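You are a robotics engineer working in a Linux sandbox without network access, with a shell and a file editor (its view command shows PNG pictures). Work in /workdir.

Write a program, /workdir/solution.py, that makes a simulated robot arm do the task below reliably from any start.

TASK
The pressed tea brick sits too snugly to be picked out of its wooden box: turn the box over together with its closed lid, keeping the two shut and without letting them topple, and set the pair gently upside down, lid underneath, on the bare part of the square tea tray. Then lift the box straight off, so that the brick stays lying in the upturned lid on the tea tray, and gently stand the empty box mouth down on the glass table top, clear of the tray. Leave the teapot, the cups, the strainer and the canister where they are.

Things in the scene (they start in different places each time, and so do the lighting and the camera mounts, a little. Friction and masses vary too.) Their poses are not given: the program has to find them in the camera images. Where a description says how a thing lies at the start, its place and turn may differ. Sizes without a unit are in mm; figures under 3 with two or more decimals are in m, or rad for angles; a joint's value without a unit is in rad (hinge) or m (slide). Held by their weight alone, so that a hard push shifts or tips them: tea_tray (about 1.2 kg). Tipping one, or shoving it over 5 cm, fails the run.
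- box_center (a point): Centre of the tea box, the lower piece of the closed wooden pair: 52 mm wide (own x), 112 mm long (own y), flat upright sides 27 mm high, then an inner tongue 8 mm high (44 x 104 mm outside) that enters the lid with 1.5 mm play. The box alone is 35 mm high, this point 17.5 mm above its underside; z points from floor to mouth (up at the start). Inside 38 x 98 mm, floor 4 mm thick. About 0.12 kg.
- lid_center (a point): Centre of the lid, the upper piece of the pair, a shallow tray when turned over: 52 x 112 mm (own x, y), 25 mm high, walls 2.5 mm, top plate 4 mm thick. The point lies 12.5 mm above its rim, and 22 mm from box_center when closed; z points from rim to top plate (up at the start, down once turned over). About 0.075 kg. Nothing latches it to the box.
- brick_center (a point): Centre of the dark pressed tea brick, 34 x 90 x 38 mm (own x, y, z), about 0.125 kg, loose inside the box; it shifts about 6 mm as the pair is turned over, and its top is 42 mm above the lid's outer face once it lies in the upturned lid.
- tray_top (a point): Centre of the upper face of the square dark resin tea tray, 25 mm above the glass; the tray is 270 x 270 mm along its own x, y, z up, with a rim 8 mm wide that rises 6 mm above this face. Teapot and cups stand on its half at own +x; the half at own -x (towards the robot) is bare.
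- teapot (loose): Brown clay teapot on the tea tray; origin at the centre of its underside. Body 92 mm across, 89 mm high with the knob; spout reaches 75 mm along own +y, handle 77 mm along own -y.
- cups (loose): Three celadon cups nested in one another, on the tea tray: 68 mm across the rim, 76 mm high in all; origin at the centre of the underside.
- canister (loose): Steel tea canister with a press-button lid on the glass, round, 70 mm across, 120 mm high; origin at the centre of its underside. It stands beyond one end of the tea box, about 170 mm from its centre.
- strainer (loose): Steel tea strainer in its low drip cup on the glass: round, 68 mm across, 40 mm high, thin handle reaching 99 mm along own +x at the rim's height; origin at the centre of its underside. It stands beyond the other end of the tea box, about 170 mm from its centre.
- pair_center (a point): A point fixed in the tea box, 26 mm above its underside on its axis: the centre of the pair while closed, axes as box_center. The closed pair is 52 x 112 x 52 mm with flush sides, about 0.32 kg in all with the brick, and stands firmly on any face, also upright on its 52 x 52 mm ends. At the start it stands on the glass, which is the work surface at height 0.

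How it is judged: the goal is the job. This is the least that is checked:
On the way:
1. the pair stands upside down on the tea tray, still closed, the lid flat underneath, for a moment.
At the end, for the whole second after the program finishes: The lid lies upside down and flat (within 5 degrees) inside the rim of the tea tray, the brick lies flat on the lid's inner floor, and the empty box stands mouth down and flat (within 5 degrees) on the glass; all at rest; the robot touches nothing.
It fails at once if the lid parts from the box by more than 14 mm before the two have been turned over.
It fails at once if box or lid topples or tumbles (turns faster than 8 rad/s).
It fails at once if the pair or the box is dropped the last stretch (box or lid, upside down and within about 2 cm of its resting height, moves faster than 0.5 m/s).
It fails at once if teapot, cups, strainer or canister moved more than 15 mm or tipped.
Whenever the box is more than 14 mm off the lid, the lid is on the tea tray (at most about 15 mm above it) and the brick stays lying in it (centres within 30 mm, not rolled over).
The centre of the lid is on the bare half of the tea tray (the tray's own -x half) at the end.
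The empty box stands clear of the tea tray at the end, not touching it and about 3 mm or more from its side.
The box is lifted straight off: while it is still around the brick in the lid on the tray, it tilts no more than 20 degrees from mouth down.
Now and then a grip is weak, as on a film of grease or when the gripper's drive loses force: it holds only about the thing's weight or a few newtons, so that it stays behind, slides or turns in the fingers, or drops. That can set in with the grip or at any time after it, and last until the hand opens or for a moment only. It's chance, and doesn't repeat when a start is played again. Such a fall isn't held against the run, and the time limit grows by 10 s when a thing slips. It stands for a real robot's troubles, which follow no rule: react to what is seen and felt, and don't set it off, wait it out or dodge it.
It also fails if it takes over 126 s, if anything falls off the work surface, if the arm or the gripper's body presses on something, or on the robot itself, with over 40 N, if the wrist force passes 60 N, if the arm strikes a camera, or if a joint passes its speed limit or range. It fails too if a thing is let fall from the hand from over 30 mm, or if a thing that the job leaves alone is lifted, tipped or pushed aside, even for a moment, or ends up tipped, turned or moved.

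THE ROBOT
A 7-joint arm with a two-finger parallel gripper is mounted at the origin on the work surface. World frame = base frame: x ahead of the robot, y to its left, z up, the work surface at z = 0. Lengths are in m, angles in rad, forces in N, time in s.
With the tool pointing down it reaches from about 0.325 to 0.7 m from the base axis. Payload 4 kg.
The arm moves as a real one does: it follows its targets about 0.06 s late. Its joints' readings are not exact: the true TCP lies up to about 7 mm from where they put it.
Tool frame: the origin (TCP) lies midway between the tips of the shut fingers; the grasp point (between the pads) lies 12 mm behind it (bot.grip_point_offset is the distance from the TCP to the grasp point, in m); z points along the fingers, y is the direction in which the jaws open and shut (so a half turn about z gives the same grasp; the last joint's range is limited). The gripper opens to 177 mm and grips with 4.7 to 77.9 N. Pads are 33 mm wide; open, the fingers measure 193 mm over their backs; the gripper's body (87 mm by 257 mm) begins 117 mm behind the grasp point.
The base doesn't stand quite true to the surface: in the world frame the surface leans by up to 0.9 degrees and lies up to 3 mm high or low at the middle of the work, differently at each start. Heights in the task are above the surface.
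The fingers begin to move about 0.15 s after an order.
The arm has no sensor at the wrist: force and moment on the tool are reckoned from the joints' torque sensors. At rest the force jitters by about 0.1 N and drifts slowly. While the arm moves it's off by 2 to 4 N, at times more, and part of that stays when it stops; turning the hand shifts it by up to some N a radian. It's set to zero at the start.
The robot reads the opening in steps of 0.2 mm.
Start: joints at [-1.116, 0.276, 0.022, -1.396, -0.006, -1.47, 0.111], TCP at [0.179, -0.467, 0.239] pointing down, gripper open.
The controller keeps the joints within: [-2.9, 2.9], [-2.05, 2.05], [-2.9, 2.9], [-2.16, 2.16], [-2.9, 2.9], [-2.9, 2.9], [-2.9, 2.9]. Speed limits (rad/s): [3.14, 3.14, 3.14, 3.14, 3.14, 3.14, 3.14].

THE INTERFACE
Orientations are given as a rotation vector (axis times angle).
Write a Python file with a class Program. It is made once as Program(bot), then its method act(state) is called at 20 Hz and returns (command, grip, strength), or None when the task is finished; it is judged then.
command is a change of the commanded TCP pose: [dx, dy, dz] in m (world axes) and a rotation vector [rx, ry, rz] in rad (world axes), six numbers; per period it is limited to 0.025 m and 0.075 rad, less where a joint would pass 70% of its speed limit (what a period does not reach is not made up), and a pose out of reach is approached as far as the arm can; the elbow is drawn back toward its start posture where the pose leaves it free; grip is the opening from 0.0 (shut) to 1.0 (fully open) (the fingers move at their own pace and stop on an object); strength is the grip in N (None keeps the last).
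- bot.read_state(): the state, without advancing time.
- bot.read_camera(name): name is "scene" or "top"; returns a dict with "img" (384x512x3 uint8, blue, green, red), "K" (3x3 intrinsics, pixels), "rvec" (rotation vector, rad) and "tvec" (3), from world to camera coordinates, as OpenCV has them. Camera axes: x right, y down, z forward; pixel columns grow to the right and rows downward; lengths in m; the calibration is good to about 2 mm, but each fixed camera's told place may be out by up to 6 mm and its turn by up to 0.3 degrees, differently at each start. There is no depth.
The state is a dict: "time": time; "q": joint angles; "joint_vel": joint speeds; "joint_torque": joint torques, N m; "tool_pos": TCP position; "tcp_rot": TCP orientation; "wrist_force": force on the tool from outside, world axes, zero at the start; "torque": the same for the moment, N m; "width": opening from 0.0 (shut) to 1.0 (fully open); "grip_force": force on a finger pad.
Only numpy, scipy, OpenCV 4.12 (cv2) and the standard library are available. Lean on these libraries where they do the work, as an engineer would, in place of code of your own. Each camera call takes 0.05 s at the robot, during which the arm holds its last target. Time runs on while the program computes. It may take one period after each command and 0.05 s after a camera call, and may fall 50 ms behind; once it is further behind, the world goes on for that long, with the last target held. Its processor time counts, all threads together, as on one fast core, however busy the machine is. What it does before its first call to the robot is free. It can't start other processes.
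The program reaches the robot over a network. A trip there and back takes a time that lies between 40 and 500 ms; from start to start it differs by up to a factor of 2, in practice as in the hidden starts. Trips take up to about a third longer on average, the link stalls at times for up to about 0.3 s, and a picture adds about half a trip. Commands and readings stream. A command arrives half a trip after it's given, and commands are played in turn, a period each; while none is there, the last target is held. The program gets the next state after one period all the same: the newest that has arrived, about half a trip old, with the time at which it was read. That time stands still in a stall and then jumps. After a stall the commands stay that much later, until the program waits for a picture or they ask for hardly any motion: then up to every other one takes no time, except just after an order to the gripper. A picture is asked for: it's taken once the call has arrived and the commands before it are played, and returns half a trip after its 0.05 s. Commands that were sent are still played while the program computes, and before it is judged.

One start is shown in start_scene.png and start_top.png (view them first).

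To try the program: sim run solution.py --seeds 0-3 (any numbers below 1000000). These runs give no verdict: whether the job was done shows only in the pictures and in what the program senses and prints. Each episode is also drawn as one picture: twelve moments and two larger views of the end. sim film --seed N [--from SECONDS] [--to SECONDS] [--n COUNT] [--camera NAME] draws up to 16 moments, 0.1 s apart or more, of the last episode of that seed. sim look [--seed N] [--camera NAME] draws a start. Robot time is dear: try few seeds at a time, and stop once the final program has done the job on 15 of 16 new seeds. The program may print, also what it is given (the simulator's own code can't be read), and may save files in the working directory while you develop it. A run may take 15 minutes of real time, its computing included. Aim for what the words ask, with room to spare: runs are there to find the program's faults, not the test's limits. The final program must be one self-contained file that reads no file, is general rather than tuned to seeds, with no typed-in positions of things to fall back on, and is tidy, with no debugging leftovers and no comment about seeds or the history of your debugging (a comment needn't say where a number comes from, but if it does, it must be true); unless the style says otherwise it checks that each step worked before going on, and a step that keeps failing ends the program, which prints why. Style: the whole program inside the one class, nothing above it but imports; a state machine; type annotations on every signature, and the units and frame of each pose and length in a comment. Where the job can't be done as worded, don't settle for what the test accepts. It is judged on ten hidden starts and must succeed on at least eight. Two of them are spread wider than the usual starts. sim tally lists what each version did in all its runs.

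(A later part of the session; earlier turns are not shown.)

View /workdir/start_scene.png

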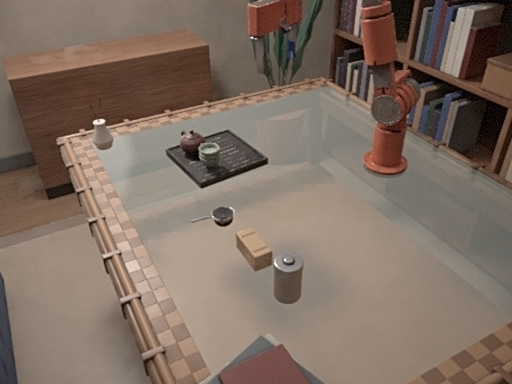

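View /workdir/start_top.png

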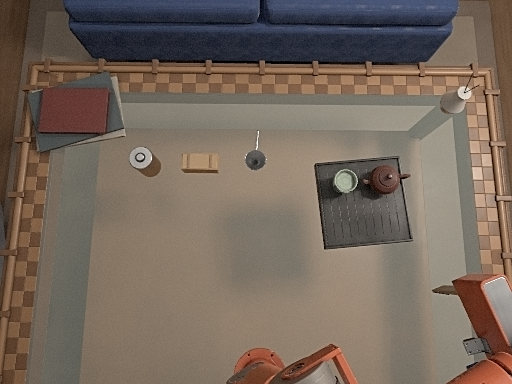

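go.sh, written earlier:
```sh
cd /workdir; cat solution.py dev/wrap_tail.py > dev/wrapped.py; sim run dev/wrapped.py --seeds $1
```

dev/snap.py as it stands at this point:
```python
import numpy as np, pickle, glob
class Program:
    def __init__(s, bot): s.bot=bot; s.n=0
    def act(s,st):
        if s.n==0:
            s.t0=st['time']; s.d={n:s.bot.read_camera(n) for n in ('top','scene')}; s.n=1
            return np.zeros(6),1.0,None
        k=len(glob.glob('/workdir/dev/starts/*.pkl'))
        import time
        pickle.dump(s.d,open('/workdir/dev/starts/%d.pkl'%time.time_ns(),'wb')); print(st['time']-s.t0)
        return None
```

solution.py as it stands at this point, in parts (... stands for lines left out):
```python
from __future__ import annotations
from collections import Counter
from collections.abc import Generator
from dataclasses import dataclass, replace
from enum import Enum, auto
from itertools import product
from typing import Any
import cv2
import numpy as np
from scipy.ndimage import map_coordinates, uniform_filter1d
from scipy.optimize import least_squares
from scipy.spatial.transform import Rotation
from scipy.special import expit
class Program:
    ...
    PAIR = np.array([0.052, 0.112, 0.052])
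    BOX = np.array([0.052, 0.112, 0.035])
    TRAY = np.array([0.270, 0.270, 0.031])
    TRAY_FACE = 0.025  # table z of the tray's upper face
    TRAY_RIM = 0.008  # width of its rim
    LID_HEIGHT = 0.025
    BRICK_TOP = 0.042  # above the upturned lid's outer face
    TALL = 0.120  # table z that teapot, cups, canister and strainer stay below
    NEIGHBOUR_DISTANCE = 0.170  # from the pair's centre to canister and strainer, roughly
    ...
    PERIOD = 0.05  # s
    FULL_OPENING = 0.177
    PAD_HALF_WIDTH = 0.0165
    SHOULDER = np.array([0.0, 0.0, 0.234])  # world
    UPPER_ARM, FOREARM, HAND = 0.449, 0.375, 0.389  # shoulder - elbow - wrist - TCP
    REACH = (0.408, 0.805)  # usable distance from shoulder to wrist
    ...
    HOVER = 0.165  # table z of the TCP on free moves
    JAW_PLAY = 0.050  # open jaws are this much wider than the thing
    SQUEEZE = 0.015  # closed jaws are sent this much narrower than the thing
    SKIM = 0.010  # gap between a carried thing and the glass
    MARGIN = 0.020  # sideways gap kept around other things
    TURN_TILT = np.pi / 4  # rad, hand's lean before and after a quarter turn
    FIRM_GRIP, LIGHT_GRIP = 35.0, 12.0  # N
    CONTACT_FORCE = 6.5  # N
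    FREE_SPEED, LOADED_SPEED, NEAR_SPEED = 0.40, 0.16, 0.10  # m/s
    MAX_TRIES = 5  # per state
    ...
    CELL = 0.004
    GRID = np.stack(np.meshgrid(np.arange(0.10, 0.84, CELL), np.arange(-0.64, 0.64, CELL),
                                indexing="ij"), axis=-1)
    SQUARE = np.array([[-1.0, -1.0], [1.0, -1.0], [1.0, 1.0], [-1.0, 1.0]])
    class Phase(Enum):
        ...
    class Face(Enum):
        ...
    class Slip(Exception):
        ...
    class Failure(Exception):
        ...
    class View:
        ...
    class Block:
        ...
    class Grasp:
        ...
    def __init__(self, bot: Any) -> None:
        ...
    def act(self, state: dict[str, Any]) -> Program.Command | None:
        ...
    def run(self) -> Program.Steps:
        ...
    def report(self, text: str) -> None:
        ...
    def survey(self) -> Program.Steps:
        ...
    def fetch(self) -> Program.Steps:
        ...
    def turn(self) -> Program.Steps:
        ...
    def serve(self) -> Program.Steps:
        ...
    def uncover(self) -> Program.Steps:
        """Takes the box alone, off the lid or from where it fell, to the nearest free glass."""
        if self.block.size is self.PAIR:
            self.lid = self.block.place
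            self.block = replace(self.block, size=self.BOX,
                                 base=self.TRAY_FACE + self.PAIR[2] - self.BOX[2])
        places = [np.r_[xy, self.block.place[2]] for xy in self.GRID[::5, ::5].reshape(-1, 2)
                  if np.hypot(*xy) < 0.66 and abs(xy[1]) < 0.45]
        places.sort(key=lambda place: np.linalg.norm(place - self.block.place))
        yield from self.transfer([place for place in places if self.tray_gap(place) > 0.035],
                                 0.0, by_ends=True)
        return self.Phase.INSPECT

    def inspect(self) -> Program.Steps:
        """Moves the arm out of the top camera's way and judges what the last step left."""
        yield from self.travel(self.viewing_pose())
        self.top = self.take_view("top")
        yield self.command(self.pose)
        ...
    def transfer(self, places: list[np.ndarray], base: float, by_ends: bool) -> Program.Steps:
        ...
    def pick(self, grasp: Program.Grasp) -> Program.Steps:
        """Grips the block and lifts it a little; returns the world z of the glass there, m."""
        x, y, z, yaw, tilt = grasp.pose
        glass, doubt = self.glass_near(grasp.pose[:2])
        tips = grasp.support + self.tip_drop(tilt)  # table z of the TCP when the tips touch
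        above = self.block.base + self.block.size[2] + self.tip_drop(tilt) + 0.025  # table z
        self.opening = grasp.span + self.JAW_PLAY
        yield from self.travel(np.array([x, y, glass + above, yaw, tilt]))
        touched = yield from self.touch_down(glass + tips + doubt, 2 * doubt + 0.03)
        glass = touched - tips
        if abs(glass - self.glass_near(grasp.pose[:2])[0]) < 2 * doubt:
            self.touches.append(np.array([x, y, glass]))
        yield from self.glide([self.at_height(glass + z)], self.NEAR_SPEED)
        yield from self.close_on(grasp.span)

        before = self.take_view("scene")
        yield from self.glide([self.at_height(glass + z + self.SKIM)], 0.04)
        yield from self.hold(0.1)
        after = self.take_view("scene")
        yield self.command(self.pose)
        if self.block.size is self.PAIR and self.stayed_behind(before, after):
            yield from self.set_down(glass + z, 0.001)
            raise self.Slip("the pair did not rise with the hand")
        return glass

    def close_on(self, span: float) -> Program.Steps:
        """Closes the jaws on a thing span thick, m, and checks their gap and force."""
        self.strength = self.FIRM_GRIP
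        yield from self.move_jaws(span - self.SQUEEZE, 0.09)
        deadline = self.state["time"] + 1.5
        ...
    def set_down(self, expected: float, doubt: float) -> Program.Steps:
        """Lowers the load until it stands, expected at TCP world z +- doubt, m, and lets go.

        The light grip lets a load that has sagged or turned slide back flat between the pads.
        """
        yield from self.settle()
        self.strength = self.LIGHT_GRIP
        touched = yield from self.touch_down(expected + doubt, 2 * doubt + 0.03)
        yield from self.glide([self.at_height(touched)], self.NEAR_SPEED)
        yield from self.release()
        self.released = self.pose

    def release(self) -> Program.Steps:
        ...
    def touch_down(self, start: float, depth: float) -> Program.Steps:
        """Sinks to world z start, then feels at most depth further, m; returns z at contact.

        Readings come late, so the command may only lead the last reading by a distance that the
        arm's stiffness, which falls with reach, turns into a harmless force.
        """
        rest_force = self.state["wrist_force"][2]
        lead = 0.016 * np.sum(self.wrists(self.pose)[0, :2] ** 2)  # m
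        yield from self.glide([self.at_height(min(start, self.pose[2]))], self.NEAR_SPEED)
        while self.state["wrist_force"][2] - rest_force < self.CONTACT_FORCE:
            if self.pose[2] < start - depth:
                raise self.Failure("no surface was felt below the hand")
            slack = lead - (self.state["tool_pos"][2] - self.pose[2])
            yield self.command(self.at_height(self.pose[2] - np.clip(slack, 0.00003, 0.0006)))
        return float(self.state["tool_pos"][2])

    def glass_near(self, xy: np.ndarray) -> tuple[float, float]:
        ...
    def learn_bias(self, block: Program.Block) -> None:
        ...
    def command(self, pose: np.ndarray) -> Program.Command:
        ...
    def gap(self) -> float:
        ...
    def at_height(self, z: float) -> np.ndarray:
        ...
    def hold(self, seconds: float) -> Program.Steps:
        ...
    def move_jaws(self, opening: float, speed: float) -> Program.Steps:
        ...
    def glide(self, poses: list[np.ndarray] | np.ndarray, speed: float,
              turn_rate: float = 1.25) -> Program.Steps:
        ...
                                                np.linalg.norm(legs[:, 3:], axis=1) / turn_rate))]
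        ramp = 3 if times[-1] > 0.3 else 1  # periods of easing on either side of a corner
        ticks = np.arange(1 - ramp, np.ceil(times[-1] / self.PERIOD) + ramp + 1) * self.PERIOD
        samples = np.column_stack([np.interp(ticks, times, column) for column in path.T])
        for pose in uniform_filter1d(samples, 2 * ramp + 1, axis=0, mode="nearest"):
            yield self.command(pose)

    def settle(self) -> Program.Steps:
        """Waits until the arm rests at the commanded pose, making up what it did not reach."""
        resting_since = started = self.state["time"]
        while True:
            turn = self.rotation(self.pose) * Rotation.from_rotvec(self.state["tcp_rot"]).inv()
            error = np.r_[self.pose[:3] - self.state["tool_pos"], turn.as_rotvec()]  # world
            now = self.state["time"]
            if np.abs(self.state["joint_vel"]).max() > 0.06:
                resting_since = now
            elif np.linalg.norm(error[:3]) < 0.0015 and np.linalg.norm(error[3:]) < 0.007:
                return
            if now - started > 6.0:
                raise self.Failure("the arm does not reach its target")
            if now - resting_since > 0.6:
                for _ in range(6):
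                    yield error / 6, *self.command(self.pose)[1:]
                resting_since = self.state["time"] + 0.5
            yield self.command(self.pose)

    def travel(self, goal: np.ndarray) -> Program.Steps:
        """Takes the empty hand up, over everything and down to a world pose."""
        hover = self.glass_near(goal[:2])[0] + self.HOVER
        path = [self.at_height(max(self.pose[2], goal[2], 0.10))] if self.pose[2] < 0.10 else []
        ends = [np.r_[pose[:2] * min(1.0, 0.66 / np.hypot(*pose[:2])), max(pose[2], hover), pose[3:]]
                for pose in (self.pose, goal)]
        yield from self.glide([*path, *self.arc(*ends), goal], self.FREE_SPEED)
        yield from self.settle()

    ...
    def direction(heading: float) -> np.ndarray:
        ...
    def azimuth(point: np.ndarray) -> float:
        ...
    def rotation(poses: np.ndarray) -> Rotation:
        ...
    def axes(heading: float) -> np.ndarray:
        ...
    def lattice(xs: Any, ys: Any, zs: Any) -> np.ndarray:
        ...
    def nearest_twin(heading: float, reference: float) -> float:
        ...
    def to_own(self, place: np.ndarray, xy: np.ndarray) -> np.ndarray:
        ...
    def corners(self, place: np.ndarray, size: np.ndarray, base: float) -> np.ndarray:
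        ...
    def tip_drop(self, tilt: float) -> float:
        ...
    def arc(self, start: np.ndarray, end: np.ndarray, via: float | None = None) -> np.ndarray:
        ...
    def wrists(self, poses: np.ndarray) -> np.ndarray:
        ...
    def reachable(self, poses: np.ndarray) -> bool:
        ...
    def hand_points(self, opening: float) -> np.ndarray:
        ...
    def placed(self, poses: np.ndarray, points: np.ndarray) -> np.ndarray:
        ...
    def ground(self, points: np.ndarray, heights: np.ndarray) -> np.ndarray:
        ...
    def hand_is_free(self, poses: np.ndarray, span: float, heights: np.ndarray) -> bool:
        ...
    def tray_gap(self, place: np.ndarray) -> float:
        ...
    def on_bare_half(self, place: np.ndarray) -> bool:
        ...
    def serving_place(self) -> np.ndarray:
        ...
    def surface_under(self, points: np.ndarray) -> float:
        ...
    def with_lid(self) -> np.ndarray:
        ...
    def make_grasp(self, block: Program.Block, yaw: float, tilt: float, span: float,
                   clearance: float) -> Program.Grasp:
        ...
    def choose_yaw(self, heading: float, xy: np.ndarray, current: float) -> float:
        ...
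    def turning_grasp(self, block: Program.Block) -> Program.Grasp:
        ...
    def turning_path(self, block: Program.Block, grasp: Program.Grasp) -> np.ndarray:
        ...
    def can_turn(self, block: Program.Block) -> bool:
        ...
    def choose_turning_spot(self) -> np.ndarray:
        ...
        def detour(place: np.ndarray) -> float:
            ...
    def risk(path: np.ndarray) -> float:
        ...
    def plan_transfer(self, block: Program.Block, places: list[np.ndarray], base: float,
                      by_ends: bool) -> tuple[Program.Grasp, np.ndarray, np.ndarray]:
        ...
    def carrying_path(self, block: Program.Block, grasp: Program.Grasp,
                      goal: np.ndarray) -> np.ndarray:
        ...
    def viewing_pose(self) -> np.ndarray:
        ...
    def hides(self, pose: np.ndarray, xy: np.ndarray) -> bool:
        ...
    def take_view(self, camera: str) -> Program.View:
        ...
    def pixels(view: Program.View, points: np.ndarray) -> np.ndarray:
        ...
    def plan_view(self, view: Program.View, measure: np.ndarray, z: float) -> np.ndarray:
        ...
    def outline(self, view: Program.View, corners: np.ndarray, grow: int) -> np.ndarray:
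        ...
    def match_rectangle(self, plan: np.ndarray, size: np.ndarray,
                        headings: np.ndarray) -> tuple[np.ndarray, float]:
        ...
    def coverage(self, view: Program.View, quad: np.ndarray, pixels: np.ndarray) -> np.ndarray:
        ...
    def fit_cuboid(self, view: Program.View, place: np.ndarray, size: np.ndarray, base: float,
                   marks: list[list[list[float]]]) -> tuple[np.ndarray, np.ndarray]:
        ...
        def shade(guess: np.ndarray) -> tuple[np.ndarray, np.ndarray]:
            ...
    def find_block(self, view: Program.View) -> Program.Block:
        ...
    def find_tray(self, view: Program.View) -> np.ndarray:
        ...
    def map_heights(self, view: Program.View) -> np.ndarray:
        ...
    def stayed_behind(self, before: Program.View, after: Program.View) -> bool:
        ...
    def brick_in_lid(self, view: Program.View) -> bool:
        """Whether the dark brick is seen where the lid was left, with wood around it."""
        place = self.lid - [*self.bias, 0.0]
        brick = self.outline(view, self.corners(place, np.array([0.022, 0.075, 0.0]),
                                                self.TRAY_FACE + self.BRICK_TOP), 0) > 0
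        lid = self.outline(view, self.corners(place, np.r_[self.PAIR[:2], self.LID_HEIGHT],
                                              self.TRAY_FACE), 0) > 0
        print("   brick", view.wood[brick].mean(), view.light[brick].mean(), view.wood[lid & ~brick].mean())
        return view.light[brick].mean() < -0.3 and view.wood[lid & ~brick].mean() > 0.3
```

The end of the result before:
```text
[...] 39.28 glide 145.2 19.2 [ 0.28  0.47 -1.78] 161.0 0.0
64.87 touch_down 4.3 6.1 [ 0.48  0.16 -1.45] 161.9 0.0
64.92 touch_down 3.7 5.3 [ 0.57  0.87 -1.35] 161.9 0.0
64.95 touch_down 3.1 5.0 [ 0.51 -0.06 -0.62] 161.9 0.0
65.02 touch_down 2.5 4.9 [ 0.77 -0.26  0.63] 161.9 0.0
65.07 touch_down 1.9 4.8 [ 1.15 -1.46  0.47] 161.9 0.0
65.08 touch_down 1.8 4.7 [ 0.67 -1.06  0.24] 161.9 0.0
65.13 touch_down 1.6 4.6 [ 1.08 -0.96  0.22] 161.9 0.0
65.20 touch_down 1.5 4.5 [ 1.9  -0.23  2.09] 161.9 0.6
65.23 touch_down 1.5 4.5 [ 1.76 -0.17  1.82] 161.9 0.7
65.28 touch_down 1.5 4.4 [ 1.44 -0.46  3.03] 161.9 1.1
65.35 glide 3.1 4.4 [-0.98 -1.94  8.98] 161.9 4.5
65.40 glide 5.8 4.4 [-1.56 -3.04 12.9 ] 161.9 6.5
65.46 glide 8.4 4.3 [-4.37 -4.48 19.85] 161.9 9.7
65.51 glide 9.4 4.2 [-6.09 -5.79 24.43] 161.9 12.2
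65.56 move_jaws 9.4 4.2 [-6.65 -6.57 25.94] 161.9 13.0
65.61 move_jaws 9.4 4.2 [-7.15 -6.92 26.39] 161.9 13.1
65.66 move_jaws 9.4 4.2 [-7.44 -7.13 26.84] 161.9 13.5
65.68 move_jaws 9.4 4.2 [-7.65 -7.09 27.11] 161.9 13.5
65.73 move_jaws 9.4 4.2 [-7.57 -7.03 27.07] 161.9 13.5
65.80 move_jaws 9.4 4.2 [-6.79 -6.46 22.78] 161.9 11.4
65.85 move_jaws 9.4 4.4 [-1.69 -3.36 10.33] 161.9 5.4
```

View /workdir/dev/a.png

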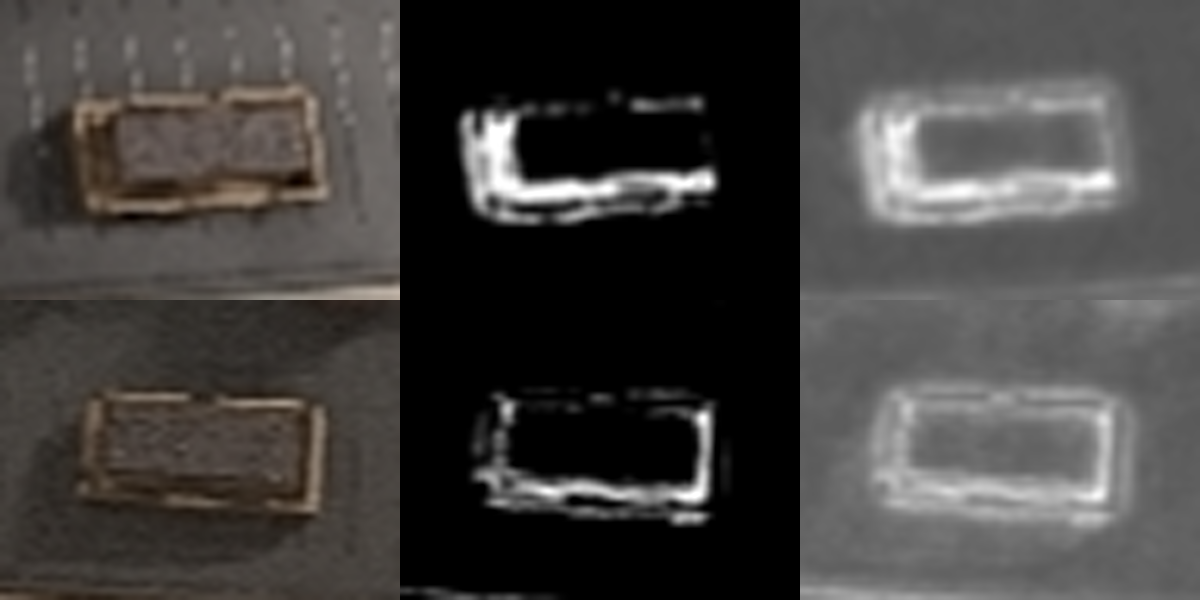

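```bash
cd /workdir && cat > dev/ed.py <<'EOF'
import re
class Ed:
    def __init__(s): s.s=open('/workdir/solution.py').read()
    def sub(s,name,new):
        m=re.search(r'    def '+name+r'\(.*?(?=\n    (?:def |@|# ---)|\Z)',s.s,re.S); s.s=s.s[:m.start()]+new.strip('\n')+'\n'+s.s[m.end():]
    def rep(s,a,b):
        assert s.s.count(a)==1,(s.s.count(a),a); s.s=s.s.replace(a,b)
    def save(s): open('/workdir/solution.py','w').write(s.s)
EOF
python3 - <<'EOF'
import sys; sys.path.insert(0,'/workdir/dev')
from ed import Ed
e=Ed()
e.sub('settle','''
    def settle(self) -> Program.Steps:
        """Waits until the arm is at the commanded pose, making up what it did not reach."""
        tolerance = np.repeat([0.0012, 0.005], 3)  # m and rad
        started = resting_since = self.state["time"]
        resting_error = np.zeros(6)
        while True:
            turn = self.rotation(self.pose) * Rotation.from_rotvec(self.state["tcp_rot"]).inv()
            error = np.r_[self.pose[:3] - self.state["tool_pos"], turn.as_rotvec()]  # world
            now = self.state["time"]
            if np.all(np.abs(error) < tolerance):
                return
            if now - started > 6.0:
                raise self.Failure("the arm does not reach its target")
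            if np.any(np.abs(error - resting_error) > tolerance):
                resting_since, resting_error = now, error
            elif now - resting_since > 0.6:
                for _ in range(6):
                    yield error / 6, *self.command(self.pose)[1:]
                resting_since = self.state["time"] + 0.6
            yield self.command(self.pose)
''')
e.rep('''self.FREE_SPEED)
        yield from self.settle()
''','''self.FREE_SPEED)
''')
e.rep('''        touched = yield from self.touch_down(glass + tips''','''        yield from self.settle()
        touched = yield from self.touch_down(glass + tips''')
e.rep('''        yield from self.glide([self.at_height(min(start, self.pose[2]))], self.NEAR_SPEED)
        while self.state["wrist_force"][2] - rest_force < self.CONTACT_FORCE:
''','''        yield from self.glide([self.at_height(min(start, self.pose[2]))], self.LOADED_SPEED)
        while (self.state["wrist_force"][2] - rest_force < self.CONTACT_FORCE
               and (self.held is not None or self.state["grip_force"] < 0.5)):
''')
e.rep('''        before = self.take_view("scene")
        yield from self.glide([self.at_height(glass + z + self.SKIM)], 0.04)
        yield from self.hold(0.1)
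        after = self.take_view("scene")
        yield self.command(self.pose)
        if self.block.size is self.PAIR and self.stayed_behind(before, after):
            yield from self.set_down(glass + z, 0.001)
            raise self.Slip("the pair did not rise with the hand")
        return glass
''','''        if self.block.size is self.PAIR:
            yield from self.try_lift()
        return glass

    def try_lift(self) -> Program.Steps:
        """Lifts the pair too little to open it, and checks by camera that all of it came along."""
        rest = self.pose[2]  # world z, m
        before = self.take_view("scene")
        yield from self.glide([self.at_height(rest + self.SKIM)], 0.04)
        yield from self.hold(0.1)
        after = self.take_view("scene")
        yield self.command(self.pose)
        if self.stayed_behind(before, after):
            yield from self.set_down(rest, 0.001)
            raise self.Slip("the pair did not rise with the hand")
''')
e.rep('self.at_height(touched)]','self.at_height(touched + 0.0005)]')
e.rep('''        print("   brick", view.wood[brick].mean(), view.light[brick].mean(), view.wood[lid & ~brick].mean())
        return view.light[brick].mean() < -0.3 and view.wood[lid & ~brick].mean() > 0.3
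''','''        frame = np.percentile(view.yellow[lid & ~brick], 70) - np.median(view.yellow[brick])
        print("   brick", view.wood[brick].mean(), frame)
        return view.wood[brick].mean() < 0.3 and frame > 0.04
''')
e.save()
EOF
cat > dev/ev.py <<'EOF'
import pickle,sys,glob,itertools,numpy as np
for f in sorted(glob.glob('/workdir/dev/logs/*.pkl'))[-int(sys.argv[1]):]:
    log,_=pickle.load(open(f,'rb')); print(f[-12:],'end %.1f'%log[-1][0]['time'])
    def weak(l):
        st,o,p,n=l
        return o is not None and abs(st['width']*177-(o[1]*177+15))<3 and 'close_on' not in n and 'release' not in n and not n.endswith('pick/glide') and 'travel' not in n and st['grip_force']<(11 if o[2]<20 else 30) and not n.endswith('pick/touch_down')
    for k,g in itertools.groupby(log,key=weak):
        g=list(g)
        if k: print('   weak %.1f-%.1f'%(g[0][0]['time'],g[-1][0]['time']),g[0][3],'gf',[round(l[0]['grip_force'],1) for l in g[::max(1,len(g)//6)]])
    d=[]
    for k,g in itertools.groupby(log,key=lambda l:l[3]):
        g=list(g)
        if k.endswith('pick/touch_down'): d.append('| tip %.1f'%(g[-1][0]['tool_pos'][2]*1e3))
        if k.endswith('close_on'): d.append('hold %.1f'%(g[-1][2][2]*1e3))
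        if k.endswith('set_down/touch_down'): d.append('set %.1f'%(g[-1][0]['tool_pos'][2]*1e3))
    print('  ',' '.join(d))
EOF
time bash dev/go.sh 8-15 | grep -v drawn; python3 dev/ev.py 8
```

```text
seed 8: ran (71.69 s, 0.41 s of it while the program computed)
  peaks (forces smoothed over 0.04 s; joint_speed as a share of its limit): {'wrist_N': 25.43, 'joint_speed': 0.57}
  printed:
       darkness [ 0.191 -0.008] 0.78
       0.3 s  pair at [ 0.516 -0.314 -0.05 ], tray at [ 0.616  0.24  -0.035], turning spot [0.356 0.159 1.99 ]
       blocked
       darkness [ 0.255 -0.029] 0.82
      19.9 s  pair lid up at [ 0.348  0.155 -1.16 ]
       rises 25 [2.6  2.75 3.   3.25] 2.68826371867317
       darkness [-0.002  0.018] 0.83
      33.2 s  pair on its side at [ 0.348  0.155 -1.176]
       rises 26 [2.   2.5  2.5  2.75] 2.6882216663119607
       darkness [-0.001  0.144] 0.78
      46.0 s  pair upside down at [ 0.348  0.153 -1.193]
       rises 24 [1.5  1.75 1.75 2.5 ] 2.6871809307743604
       darkness [0.012 0.187] 0.7
      58.6 s  pair upside down at [ 0.554  0.249 -0.052]
       darkness [-0.011  0.165] 0.83
      70.2 s  box upside down at [ 0.421  0.3   -0.048]
       brick 0.00076981966 0.13465519
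      70.2 s  done: the brick lies in the lid on the tray, the box stands on the glass
    log /workdir/dev/logs/1799215823695426696.pkl
seed 9: ran (79.34 s, 0.52 s of it while the program computed)
  peaks (forces smoothed over 0.04 s; joint_speed as a share of its limit): {'wrist_N': 21.76, 'joint_speed': 0.57}
  printed:
       darkness [ 0.235 -0.047] 0.84
       0.3 s  pair at [ 0.691  0.146 -0.204], tray at [ 0.54  -0.284  0.122], turning spot [ 0.381 -0.081  1.361]
       blocked
       darkness [ 0.228 -0.034] 0.81
      19.1 s  pair lid up at [ 0.388 -0.082  1.346]
       rises 32 [2.25 2.25 2.25 2.5 ] 2.5296762889684317
       darkness [0.001 0.033] 0.83
      32.8 s  pair on its side at [ 0.387 -0.084  1.337]
       rises 33 [-0.25  0.    0.    0.2 ] 2.5282557777556462
      39.1 s  TURN slipped: the pair did not rise with the hand
       darkness [-0.004  0.041] 0.82
      40.3 s  pair on its side at [ 0.386 -0.089  1.325]
       rises 32 [2.25 2.5  2.5  2.75] 2.5247861898114365
       darkness [0.   0.14] 0.78
      52.8 s  pair upside down at [ 0.385 -0.09   1.31 ]
       rises 36 [2.25  2.5   2.5   2.625] 2.523830882094103
       darkness [0.02  0.178] 0.71
      66.4 s  pair upside down at [ 0.471 -0.291  0.116]
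       darkness [-0.002  0.129] 0.74
      77.8 s  box upside down at [ 0.34  -0.3    0.112]
       brick 0.0025510318 0.1390539
      77.8 s  done: the brick lies in the lid on the tray, the box stands on the glass
    log /workdir/dev/logs/1799215823939453786.pkl
seed 10: ran (77.76 s, 0.39 s of it while the program computed)
  peaks (forces smoothed over 0.04 s; joint_speed as a share of its limit): {'wrist_N': 24.45, 'joint_speed': 0.52}
  printed:
       darkness [ 0.21  -0.029] 0.8
       0.5 s  pair at [ 0.632 -0.31  -0.52 ], tray at [0.516 0.116 0.105], turning spot [ 0.393 -0.175  1.152]
       blocked
       darkness [ 0.226 -0.031] 0.79
      19.4 s  pair lid up at [ 0.384 -0.171  1.157]
       blocked
       darkness [-0.001  0.045] 0.78
      34.2 s  pair on its side at [ 0.379 -0.184  1.149]
       rises 30 [2.   2.25 2.25 2.5 ] 2.4383677256711564
       darkness [0.008 0.141] 0.78
      48.7 s  pair upside down at [ 0.377 -0.187  1.138]
       rises 31 [2.25 2.25 2.25 2.75] 2.436505918216284
       darkness [0.006 0.21 ] 0.75
      63.0 s  pair upside down at [0.458 0.113 0.091]
       darkness [-0.    0.15] 0.79
      76.1 s  box upside down at [0.302 0.22  0.095]
       brick 0.0042158226 0.09894228
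      76.1 s  done: the brick lies in the lid on the tray, the box stands on the glass
    log /workdir/dev/logs/1799215823696669189.pkl
seed 11: ran (81.03 s, 0.46 s of it while the program computed)
  peaks (forces smoothed over 0.04 s; joint_speed as a share of its limit): {'wrist_N': 23.28, 'joint_speed': 0.54}
  printed:
       darkness [ 0.217 -0.009] 0.79
       0.4 s  pair at [ 0.631 -0.256 -0.507], tray at [ 0.612  0.144 -0.105], turning spot [ 0.428 -0.045  1.466]
       blocked
       darkness [ 0.228 -0.036] 0.8
      20.7 s  pair lid up at [ 0.408 -0.043  1.46 ]
       rises 33 [2.25 2.25 2.25 2.5 ] 2.53276013998601
       darkness [0.011 0.037] 0.82
      36.1 s  pair on its side at [ 0.408 -0.045  1.457]
       rises 33 [2.25 2.5  2.5  2.75] 2.531114733582882
       darkness [-0.026  0.157] 0.79
      50.7 s  pair upside down at [ 0.408 -0.048  1.456]
       rises 37 [2.25 2.25 2.25 2.5 ] 2.5293475433904575
       darkness [-0.013  0.206] 0.74
      66.2 s  pair upside down at [ 0.557  0.155 -0.112]
       darkness [-0.004  0.165] 0.8
      79.4 s  box upside down at [ 0.42  0.16 -0.11]
       brick 0.0051046386 0.115666986
      79.4 s  done: the brick lies in the lid on the tray, the box stands on the glass
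    log /workdir/dev/logs/1799215823806646713.pkl
seed 12: ran (69.58 s, 0.51 s of it while the program computed)
  peaks (forces smoothed over 0.04 s; joint_speed as a share of its limit): {'wrist_N': 21.36, 'joint_speed': 0.56}
  printed:
       darkness [ 0.258 -0.034] 0.93
       0.3 s  pair at [ 0.52   0.097 -0.188], tray at [ 0.5   -0.288 -0.122], turning spot [0.371 0.121 1.885]
       blocked
       darkness [ 0.263 -0.054] 0.93
      17.7 s  pair lid up at [ 0.372  0.121 -1.266]
       blocked
       darkness [-0.005 -0.01 ] 0.93
      30.9 s  pair on its side at [ 0.373  0.118 -1.27 ]
       blocked
       darkness [-0.006  0.147] 0.89
      43.8 s  pair upside down at [ 0.373  0.115 -1.275]
       blocked
       darkness [0.032 0.227] 0.75
      57.0 s  pair upside down at [ 0.43  -0.279 -0.127]
       darkness [-0.026  0.172] 0.88
      68.1 s  box upside down at [ 0.301 -0.28  -0.124]
       brick 0.005595196 0.12294674
      68.1 s  done: the brick lies in the lid on the tray, the box stands on the glass
    log /workdir/dev/logs/1799215944463897421.pkl
seed 13: ran (95.75 s, 0.66 s of it while the program computed)
  peaks (forces smoothed over 0.04 s; joint_speed as a share of its limit): {'wrist_N': 26.85, 'joint_speed': 0.74}
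  printed:
       darkness [ 0.221 -0.025] 0.85
       0.4 s  pair at [ 0.593  0.236 -0.423], tray at [ 0.66  -0.268 -0.157], turning spot [0.348 0.253 2.199]
       blocked
       darkness [ 0.254 -0.053] 0.83
      18.9 s  pair lid up at [ 0.35   0.254 -0.94 ]
       rises 29 [0.2  1.9  2.25 2.75] 2.6707599890595475
       darkness [ 0.236 -0.044] 0.82
      35.2 s  pair lid up at [ 0.348  0.253 -0.941]
       rises 26 [0.125 0.875 2.75  3.   ] 2.6693279088742656
       darkness [-0.015  0.008] 0.83
      49.8 s  pair on its side at [ 0.349  0.252 -0.924]
       rises 26 [0.   1.   2.75 3.  ] 2.668895050655607
       darkness [-0.011  0.132] 0.82
      64.0 s  pair upside down at [ 0.35   0.251 -0.923]
       rises 26 [1.25  2.375 2.5   2.75 ] 2.6685059237372286
       darkness [0.006 0.198] 0.75
      81.3 s  pair upside down at [ 0.587 -0.257 -0.163]
       darkness [-0.001  0.133] 0.8
      94.1 s  box upside down at [ 0.461 -0.24  -0.172]
       brick 0.0 0.10026998
      94.1 s  done: the brick lies in the lid on the tray, the box stands on the glass
    log /workdir/dev/logs/1799215945755570211.pkl
seed 14: ran (76.79 s, 0.61 s of it while the program computed)
  peaks (forces smoothed over 0.04 s; joint_speed as a share of its limit): {'wrist_N': 20.99, 'joint_speed': 0.55}
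  printed:
       darkness [ 0.236 -0.014] 0.88
       0.4 s  pair at [0.667 0.121 0.319], tray at [ 0.516 -0.172  0.07 ], turning spot [0.409 0.133 1.885]
       blocked
       darkness [ 0.24  -0.027] 0.83
      19.6 s  pair lid up at [ 0.406  0.132 -1.279]
       rises 22 [2.25 2.25 2.25 2.5 ] 2.6491106975687444
       darkness [-0.012  0.007] 0.81
      34.2 s  pair on its side at [ 0.407  0.13  -1.288]
       rises 24 [1.75 2.   2.   2.25] 2.648064373418123
       darkness [-0.009  0.163] 0.79
      48.1 s  pair upside down at [ 0.407  0.128 -1.296]
       rises 20 [2.225 2.25  2.25  2.75 ] 2.6473352674084936
       darkness [0.019 0.226] 0.79
      62.5 s  pair upside down at [ 0.451 -0.178  0.073]
       darkness [-0.014  0.159] 0.83
      75.2 s  box upside down at [ 0.32  -0.2    0.075]
       brick 0.0 0.120163694
      75.2 s  done: the brick lies in the lid on the tray, the box stands on the glass
    log /workdir/dev/logs/1799215949169778213.pkl
seed 15: ran (76.83 s, 0.53 s of it while the program computed)
  peaks (forces smoothed over 0.04 s; joint_speed as a share of its limit): {'wrist_N': 25.59, 'joint_speed': 0.59}
  printed:
       darkness [ 0.201 -0.015] 0.81
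       0.4 s  pair at [ 0.527 -0.251 -0.604], tray at [ 0.548  0.108 -0.052], turning spot [ 0.29  -0.261  0.838]
       blocked
       darkness [ 0.162 -0.073] 0.73
      19.6 s  pair lid up at [ 0.283 -0.255  0.833]
       rises 29 [2.   2.   2.25 2.25] 2.4007079981770687
       darkness [0.009 0.007] 0.74
      34.4 s  pair on its side at [ 0.281 -0.257  0.826]
       rises 29 [1.75 2.   2.   2.05] 2.399221674467526
       darkness [0.003 0.119] 0.68
      48.7 s  pair upside down at [ 0.28  -0.258  0.817]
       rises 32 [2.25 2.25 2.25 2.5 ] 2.3976464297031157
       darkness [-0.008  0.196] 0.75
      62.6 s  pair upside down at [ 0.492  0.108 -0.053]
       darkness [0.    0.126] 0.81
      75.2 s  box upside down at [ 0.361  0.18  -0.049]
       brick 0.0 0.08645673
      75.2 s  done: the brick lies in the lid on the tray, the box stands on the glass
    log /workdir/dev/logs/1799215955574222323.pkl
8 run
95426696.pkl end 70.2
   weak 50.7-51.0 serve/transfer/pick/try_lift/glide gf [2.8, 2.8, 2.8, 2.8, 2.8, 2.8, 2.8]
   | tip -0.4 hold 4.4 set 5.4 | tip 10.0 hold 18.8 set 19.1 | tip 10.0 hold 18.8 set 16.0 | tip 0.5 hold 5.2 set 30.9 | tip 23.9 hold 54.7 set 13.7
96669189.pkl end 76.1
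   weak 10.3-10.7 fetch/transfer/pick/try_lift/glide gf [27.6, 27.6, 27.6, 27.6, 27.6, 27.6, 27.6, 27.6, 27.6]
   weak 25.0-26.8 turn/pick/try_lift/glide gf [3.2, 3.2, 3.2, 3.2, 3.2, 3.2, 3.2]
   | tip -1.5 hold 3.1 set 9.1 | tip 12.2 hold 20.6 set 20.8 | tip 12.0 hold 20.7 set 17.6 | tip 2.3 hold 7.0 set 33.7 | tip 28.8 hold 59.2 set 19.6
06646713.pkl end 79.4
   | tip -0.6 hold 3.7 set 2.2 | tip 7.3 hold 16.2 set 13.7 | tip 7.0 hold 15.8 set 13.1 | tip -2.5 hold 2.3 set 27.7 | tip 21.1 hold 51.9 set 9.5
39453786.pkl end 77.8
   weak 37.0-38.1 turn/pick/try_lift/glide gf [1.5, 1.5, 1.5, 1.5, 1.5, 1.5, 1.5]
   | tip -3.7 hold 1.2 set 6.2 | tip 10.9 hold 19.7 set 17.0 | tip 11.2 hold 19.9 set 30.0 | tip 11.4 hold 19.8 set 16.6 | tip 2.0 hold 6.2 set 31.3 | tip 26.6 hold 57.2 set 16.9
63897421.pkl end 68.1
   | tip 1.0 hold 5.5 set 4.7 | tip 9.2 hold 18.0 set 15.0 | tip 9.1 hold 17.9 set 15.0 | tip -0.3 hold 4.5 set 33.7 | tip 27.3 hold 58.1 set 15.2
55570211.pkl end 94.1
   weak 10.5-10.7 fetch/transfer/pick/try_lift/glide gf [10.6, 10.6, 10.6, 10.6, 10.6]
   | tip 0.3 hold 5.2 set 8.9 | tip 3.4 hold 7.8 set 8.1 | tip 12.8 hold 21.3 set 20.0 | tip 12.4 hold 21.1 set 20.1 | tip 2.9 hold 7.4 set 28.5 | tip 23.6 hold 54.1 set 13.8
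69778213.pkl end 75.2
   | tip 0.3 hold 4.7 set 3.7 | tip 9.0 hold 17.6 set 16.4 | tip 8.6 hold 17.2 set 16.1 | tip -1.0 hold 3.7 set 31.6 | tip 25.6 hold 56.3 set 13.9
74222323.pkl end 75.2
   | tip -5.9 hold -1.3 set -1.2 | tip 3.3 hold 12.0 set 9.7 | tip 3.4 hold 12.1 set 9.3 | tip -6.3 hold -1.6 set 29.2 | tip 24.2 hold 55.1 set 13.8

real	4m27.066s
user	0m0.054s
sys	0m0.021s
```

```bash
cd /workdir && cat > dev/tr.py <<'EOF'
import pickle,numpy as np,sys,glob
np.set_printoptions(precision=1,suppress=True,linewidth=200)
log,_=pickle.load(open(glob.glob('/workdir/dev/logs/*'+sys.argv[1]+'.pkl')[0],'rb'))
for st,o,p,n in log[::int(sys.argv[4]) if len(sys.argv)>4 else 1]:
    if float(sys.argv[2])<st['time']<float(sys.argv[3]): print('%.2f'%st['time'],'/'.join(n.split('/')[-2:]),'%.1f %.1f'%(p[2]*1e3,st['tool_pos'][2]*1e3),'tilt %.2f'%p[4],st['wrist_force'],'%.1f %.1f'%(st['width']*177,st['grip_force']))
EOF
python3 dev/tr.py 39453786 36.5 39.8; echo; python3 dev/tr.py 96669189 24.3 31 3; echo; python3 dev/tr.py 95426696 50 52.4 2; python3 dev/tr.py 55570211 10.2 11.6; sim film --seed 10 --from 25 --to 31 --n 12
```

```bash
cd /workdir && cat > dev/can.py <<'EOF'
import sys,pickle,glob,numpy as np,cv2,io,contextlib
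sys.path.insert(0,'/workdir')
from solution import Program
log,_=pickle.load(open('dev/probe1.pkl','rb')); st0=log[0][0]
class Bot:
    def __init__(s,d): s.d=d
    def read_camera(s,n): return s.d[n]
for k,f in enumerate(sorted(glob.glob('dev/starts/*.pkl'))):
    P=Program(Bot(pickle.load(open(f,'rb')))); P.state=st0
    with contextlib.redirect_stdout(io.StringIO()): list(P.survey())
    own=P.to_own(P.block.place,P.GRID); w=P.plan_view(P.top,P.top.wood,0.)
    print(k+1,[int(w[np.linalg.norm(own-[0,e*.17],axis=-1)<.055].sum()) for e in(1,-1)])
EOF
python3 dev/can.py | paste - - - -
```

```text
37.01 try_lift/glide 21.9 19.9 tilt 0.79 [-1.1 -0.6 -3.1] 111.8 1.5
37.03 try_lift/glide 23.9 19.9 tilt 0.79 [-1.  -0.6 -3.1] 111.8 1.5
37.08 try_lift/glide 25.9 19.9 tilt 0.79 [-1.  -0.5 -3.1] 111.8 1.5
37.15 try_lift/glide 27.9 19.9 tilt 0.79 [-1.2 -0.6 -2.7] 111.8 1.5
37.18 try_lift/glide 29.2 19.9 tilt 0.79 [-1.1 -0.6 -2.8] 111.8 1.5
37.23 try_lift/glide 29.9 19.9 tilt 0.79 [-1.1 -0.7 -3.3] 111.8 1.5
37.30 try_lift/hold 29.9 20.4 tilt 0.79 [-1.2 -0.  -2.1] 111.8 1.5
37.35 try_lift/hold 29.9 21.3 tilt 0.79 [-1.6 -0.3 -3. ] 111.8 1.5
37.41 pick/try_lift 29.9 23.6 tilt 0.79 [ 1.1 -1.4 -4.4] 111.8 1.5
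37.88 touch_down/glide 27.2 29.8 tilt 0.79 [ 0.2 -1.  -5. ] 111.8 1.5
37.93 touch_down/glide 24.2 29.8 tilt 0.79 [ 0.  -1.2 -5.1] 111.8 1.5
37.98 touch_down/glide 21.2 29.9 tilt 0.79 [ 0.6 -1.3 -4.7] 111.8 1.5
38.02 touch_down/glide 20.9 29.9 tilt 0.79 [ 0.3 -0.9 -4.5] 111.8 1.5
38.08 set_down/touch_down 20.8 29.9 tilt 0.79 [ 0.2 -0.8 -4. ] 111.8 1.5
38.12 set_down/touch_down 20.8 29.9 tilt 0.79 [ 0.  -1.2 -4.4] 111.8 11.9
38.17 set_down/touch_down 20.8 30.0 tilt 0.79 [ 0.1 -0.6 -5.6] 111.8 12.0
38.23 set_down/glide 22.4 29.9 tilt 0.79 [-0.1 -5.5  7.1] 111.8 12.0
38.27 set_down/glide 25.6 29.7 tilt 0.79 [-3.3 -5.2 16.3] 111.8 12.0
38.32 set_down/glide 28.9 28.8 tilt 0.79 [-2.8 -6.3 17.9] 111.8 12.0
38.38 set_down/glide 30.4 28.1 tilt 0.79 [-3.2 -5.4 17.4] 111.8 12.0
38.42 release/move_jaws 30.4 28.1 tilt 0.79 [-3.9 -4.5 16.6] 111.8 12.0
38.48 release/move_jaws 30.4 28.2 tilt 0.79 [-3.7 -4.  15.2] 111.8 12.0
38.52 release/move_jaws 30.4 28.2 tilt 0.79 [-4.  -4.4 13.9] 111.8 12.0
38.58 release/move_jaws 30.4 28.2 tilt 0.79 [-1.1 -1.4  3.1] 111.8 12.0
38.62 release/move_jaws 30.4 28.2 tilt 0.79 [-1.  -0.7  0.4] 111.8 12.0
38.68 release/move_jaws 30.4 28.9 tilt 0.79 [ 1.7 -1.9 -6.5] 111.8 12.0
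38.73 release/move_jaws 30.4 29.6 tilt 0.79 [-2.  -1.4 -6.2] 111.8 12.0
38.78 release/move_jaws 30.4 29.6 tilt 0.79 [-1.4 -0.9 -5.5] 111.8 12.0
38.83 release/move_jaws 30.4 29.4 tilt 0.79 [-0.1 -0.8 -7.1] 111.8 12.0
38.88 release/hold 30.4 29.3 tilt 0.79 [-0.2  0.2 -7.2] 111.8 12.0
38.91 release/hold 30.4 29.2 tilt 0.79 [-1.6 -0.6 -6.5] 111.8 12.0
38.96 release/hold 30.4 29.6 tilt 0.79 [-0.6 -1.6 -2.1] 113.1 0.0
39.02 release/hold 30.4 30.1 tilt 0.79 [ 0.3  0.5 -3.2] 120.4 0.0
39.07 travel/glide 33.2 30.4 tilt 0.79 [-0.  -0.3 -3.3] 125.9 0.0
39.12 travel/glide 39.0 30.6 tilt 0.79 [ 1.  -0.3 -3. ] 132.9 0.0
39.17 travel/glide 47.5 30.7 tilt 0.79 [ 0.7 -1.6 -2.3] 140.1 0.0
39.21 travel/glide 59.0 30.7 tilt 0.79 [-0.3 -1.4 -3.4] 145.8 0.0
39.28 travel/glide 73.2 30.7 tilt 0.79 [ 0.6 -2.1 -2.9] 156.6 0.0
39.33 travel/glide 90.4 30.7 tilt 0.79 [ 0.9 -2.8 -3.2] 159.7 0.0
39.38 travel/glide 109.5 30.8 tilt 0.79 [ 0.2 -2.2 -3.5] 161.2 0.0
39.42 travel/glide 125.8 31.6 tilt 0.79 [-0.7 -1.4 -4.7] 161.7 0.0
39.45 travel/glide 139.2 33.8 tilt 0.79 [-0.9 -1.5 -4.9] 161.9 0.0
39.53 travel/glide 149.7 45.6 tilt 0.79 [-2.3  0.8 -6.1] 161.9 0.0
39.58 travel/glide 157.4 54.6 tilt 0.79 [-1.3 -1.6 -5.2] 161.9 0.0
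39.62 travel/glide 162.2 68.0 tilt 0.79 [-0.4 -1.8 -5.3] 161.9 0.0
39.67 travel/glide 164.2 81.3 tilt 0.79 [-0.6 -1.9 -5. ] 161.9 0.0
39.71 travel/glide 164.2 96.4 tilt 0.79 [-0.8 -1.4 -4.1] 161.9 0.0
39.77 travel/glide 164.2 120.3 tilt 0.79 [-0.5 -2.8 -2.7] 161.9 0.0

25.07 try_lift/glide 24.6 20.7 tilt 0.79 [-0.7  1.2  1.6] 111.8 3.2
25.19 try_lift/glide 30.0 20.6 tilt 0.79 [-0.9  1.2  0.8] 111.8 3.2
25.40 try_lift/hold 30.6 20.6 tilt 0.79 [-0.7  1.1  0.5] 111.8 3.2
26.15 turn/glide 31.0 30.6 tilt 0.77 [-1.1  0.7 -1.5] 111.8 3.2
26.27 turn/glide 32.4 30.7 tilt 0.69 [-0.9  0.5 -1.3] 111.8 3.2
26.42 turn/glide 34.6 30.7 tilt 0.56 [-0.5  0.6 -1.3] 111.8 3.2
26.61 turn/glide 36.5 30.7 tilt 0.43 [-0.1  0.5 -1.4] 111.8 3.2
26.74 turn/glide 37.8 31.4 tilt 0.29 [-0.8  0.7 -1.1] 111.8 3.2
26.85 turn/glide 38.7 32.2 tilt 0.16 [-2.8  1.8 -3.2] 111.6 35.0
27.06 turn/glide 39.1 35.5 tilt 0.02 [-1.2 -0.5 -1.6] 111.6 35.0
27.19 turn/glide 38.9 37.4 tilt -0.11 [-1.1  1.3 -2.7] 111.6 35.0
27.33 turn/glide 38.2 38.8 tilt -0.25 [-1.5 -1.1 -3.7] 111.6 35.0
27.50 turn/glide 36.9 39.7 tilt -0.38 [ 2.4  0.5 -3.3] 111.6 35.0
27.66 turn/glide 35.2 39.7 tilt -0.52 [-0.5 -0.6 -3.8] 111.6 35.0
27.79 turn/glide 33.1 40.9 tilt -0.65 [-1.6  0.4 -1.8] 111.6 35.0
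27.96 turn/glide 31.4 39.6 tilt -0.75 [-0.   0.2 -3. ] 111.6 35.0
28.10 turn/glide 30.6 36.7 tilt -0.79 [-1.4  0.2 -3.4] 111.6 35.0
28.25 set_down/settle 30.6 34.1 tilt -0.79 [ 0.3  0.4 -3.3] 111.6 35.0
28.39 set_down/settle 30.6 31.1 tilt -0.79 [ 0.8  1.9 -4.8] 111.6 35.0
28.52 set_down/settle 30.6 28.7 tilt -0.79 [ 0.1  0.  -1.8] 111.6 35.0
28.68 set_down/settle 30.6 28.5 tilt -0.79 [ 0.3  0.7 -4.9] 111.6 35.0
28.86 set_down/settle 30.6 30.2 tilt -0.79 [-0.8 -0.5 -5.7] 111.6 35.0
28.98 touch_down/glide 26.6 30.4 tilt -0.79 [-1.3  0.2 -4.2] 111.6 35.0
29.12 set_down/touch_down 24.6 30.7 tilt -0.79 [-0.9 -0.8 -4.7] 111.6 35.0
29.30 set_down/touch_down 24.5 31.0 tilt -0.79 [-0.8 -1.  -3.6] 111.6 35.0
29.42 set_down/touch_down 24.4 31.2 tilt -0.79 [-1.3 -0.8 -3. ] 111.6 35.0
29.58 set_down/touch_down 24.2 28.2 tilt -0.79 [-1.9 -0.9 -1.8] 111.6 12.0
29.73 set_down/touch_down 22.4 25.2 tilt -0.79 [-1.8 -0.1 -3.1] 111.6 12.0
29.90 set_down/touch_down 20.8 24.8 tilt -0.79 [-1.2 -1.2 -2.6] 111.6 12.0
30.05 set_down/touch_down 20.5 24.5 tilt -0.79 [-1.5 -0.7 -2. ] 111.6 12.1
30.18 set_down/touch_down 20.3 24.3 tilt -0.79 [-1.2 -1.  -2. ] 111.6 12.1
30.32 set_down/touch_down 18.7 22.7 tilt -0.79 [ 0.3 -0.1 -1.2] 111.6 12.1
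30.51 set_down/touch_down 17.0 20.9 tilt -0.79 [-0.2  1.3  0.9] 111.6 12.1
30.64 set_down/touch_down 16.8 20.8 tilt -0.79 [-0.5  1.   1.3] 111.6 12.1
30.79 set_down/glide 21.2 20.7 tilt -0.79 [-0.8  1.3  3. ] 111.6 12.1
30.93 release/move_jaws 21.2 20.5 tilt -0.79 [ 1.   2.6 11.3] 111.6 12.0

50.01 pick/close_on 5.2 5.2 tilt 0.00 [ 0.9  1.6 -0.9] 131.3 0.0
50.11 pick/close_on 5.2 5.3 tilt 0.00 [ 0.1  1.6 -1.2] 122.5 0.0
50.19 pick/close_on 5.2 5.4 tilt 0.00 [ 0.1  1.6 -1.3] 115.5 0.0
50.67 try_lift/glide 7.2 5.7 tilt 0.00 [ 0.1  1.8 -0.6] 111.8 2.8
50.77 try_lift/glide 11.2 5.7 tilt 0.00 [ 0.   1.8 -0.6] 111.8 2.8
50.87 try_lift/glide 14.6 5.7 tilt 0.00 [ 0.1  1.8 -0.9] 111.8 2.8
50.96 try_lift/hold 15.2 6.5 tilt 0.00 [-0.3  1.8 -2.1] 111.8 2.8
51.04 pick/try_lift 15.2 9.0 tilt 0.00 [-0.1  0.1 -5.9] 111.6 35.0
51.53 transfer/glide 15.2 15.2 tilt 0.00 [ 0.4  2.1 -4.5] 111.6 35.0
51.63 transfer/glide 15.2 15.3 tilt 0.00 [ 0.9  2.3 -5.2] 111.6 35.0
51.73 transfer/glide 15.2 15.3 tilt 0.00 [ 0.7  2.5 -5. ] 111.6 35.0
51.83 transfer/glide 15.2 15.4 tilt 0.00 [ 0.1  2.1 -4.4] 111.6 35.0
51.92 transfer/glide 15.2 15.6 tilt 0.00 [ 0.7  1.5 -3.5] 111.6 35.0
52.03 transfer/glide 15.2 16.5 tilt 0.00 [ 0.9  2.7 -2.6] 111.6 35.0
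52.12 transfer/glide 15.3 17.1 tilt 0.00 [ 1.1  0.9 -4.9] 111.6 35.0
52.23 transfer/glide 15.7 17.3 tilt 0.00 [ 0.   1.1 -4.9] 111.6 35.0
52.33 transfer/glide 17.2 17.4 tilt 0.00 [ 0.1  0.6 -3.9] 111.6 35.0
10.54 try_lift/glide 7.2 6.1 tilt 0.00 [ 4.2  0.2 -1.2] 51.8 10.6
10.59 try_lift/glide 9.2 6.1 tilt 0.00 [ 4.3  0.1 -1.1] 51.8 10.6
10.63 try_lift/glide 11.2 6.1 tilt 0.00 [ 4.3  0.1 -1.2] 51.8 10.6
10.68 try_lift/glide 13.2 6.1 tilt 0.00 [ 4.3  0.2 -1.2] 51.8 10.6
10.73 try_lift/glide 14.5 6.1 tilt 0.00 [ 4.3  0.2 -1.3] 51.8 10.6
10.79 try_lift/glide 15.2 6.1 tilt 0.00 [ 4.4  0.3 -1.6] 51.8 35.0
10.84 try_lift/hold 15.2 6.1 tilt 0.00 [ 4.5  0.4 -1.5] 51.8 35.0
10.88 try_lift/hold 15.2 6.1 tilt 0.00 [ 4.6  0.3 -1.9] 51.8 35.0
10.88 pick/try_lift 15.2 6.1 tilt 0.00 [ 4.4  0.4 -2.4] 51.8 35.0
picture: /workdir/pics/part_2_10.png
```

```text
1 [105, 15]	2 [6, 161]	3 [0, 134]	4 [1, 177]
5 [0, 75]	6 [124, 12]	7 [155, 0]	8 [56, 0]
9 [0, 58]	10 [1, 156]	11 [88, 0]	12 [10, 146]
13 [119, 0]	14 [40, 10]	15 [0, 129]	16 [156, 0]
17 [37, 0]	18 [0, 43]	19 [0, 48]	20 [45, 0]
21 [81, 0]	22 [0, 117]	23 [3, 153]	24 [85, 6]
```

View /workdir/pics/part_2_10.png

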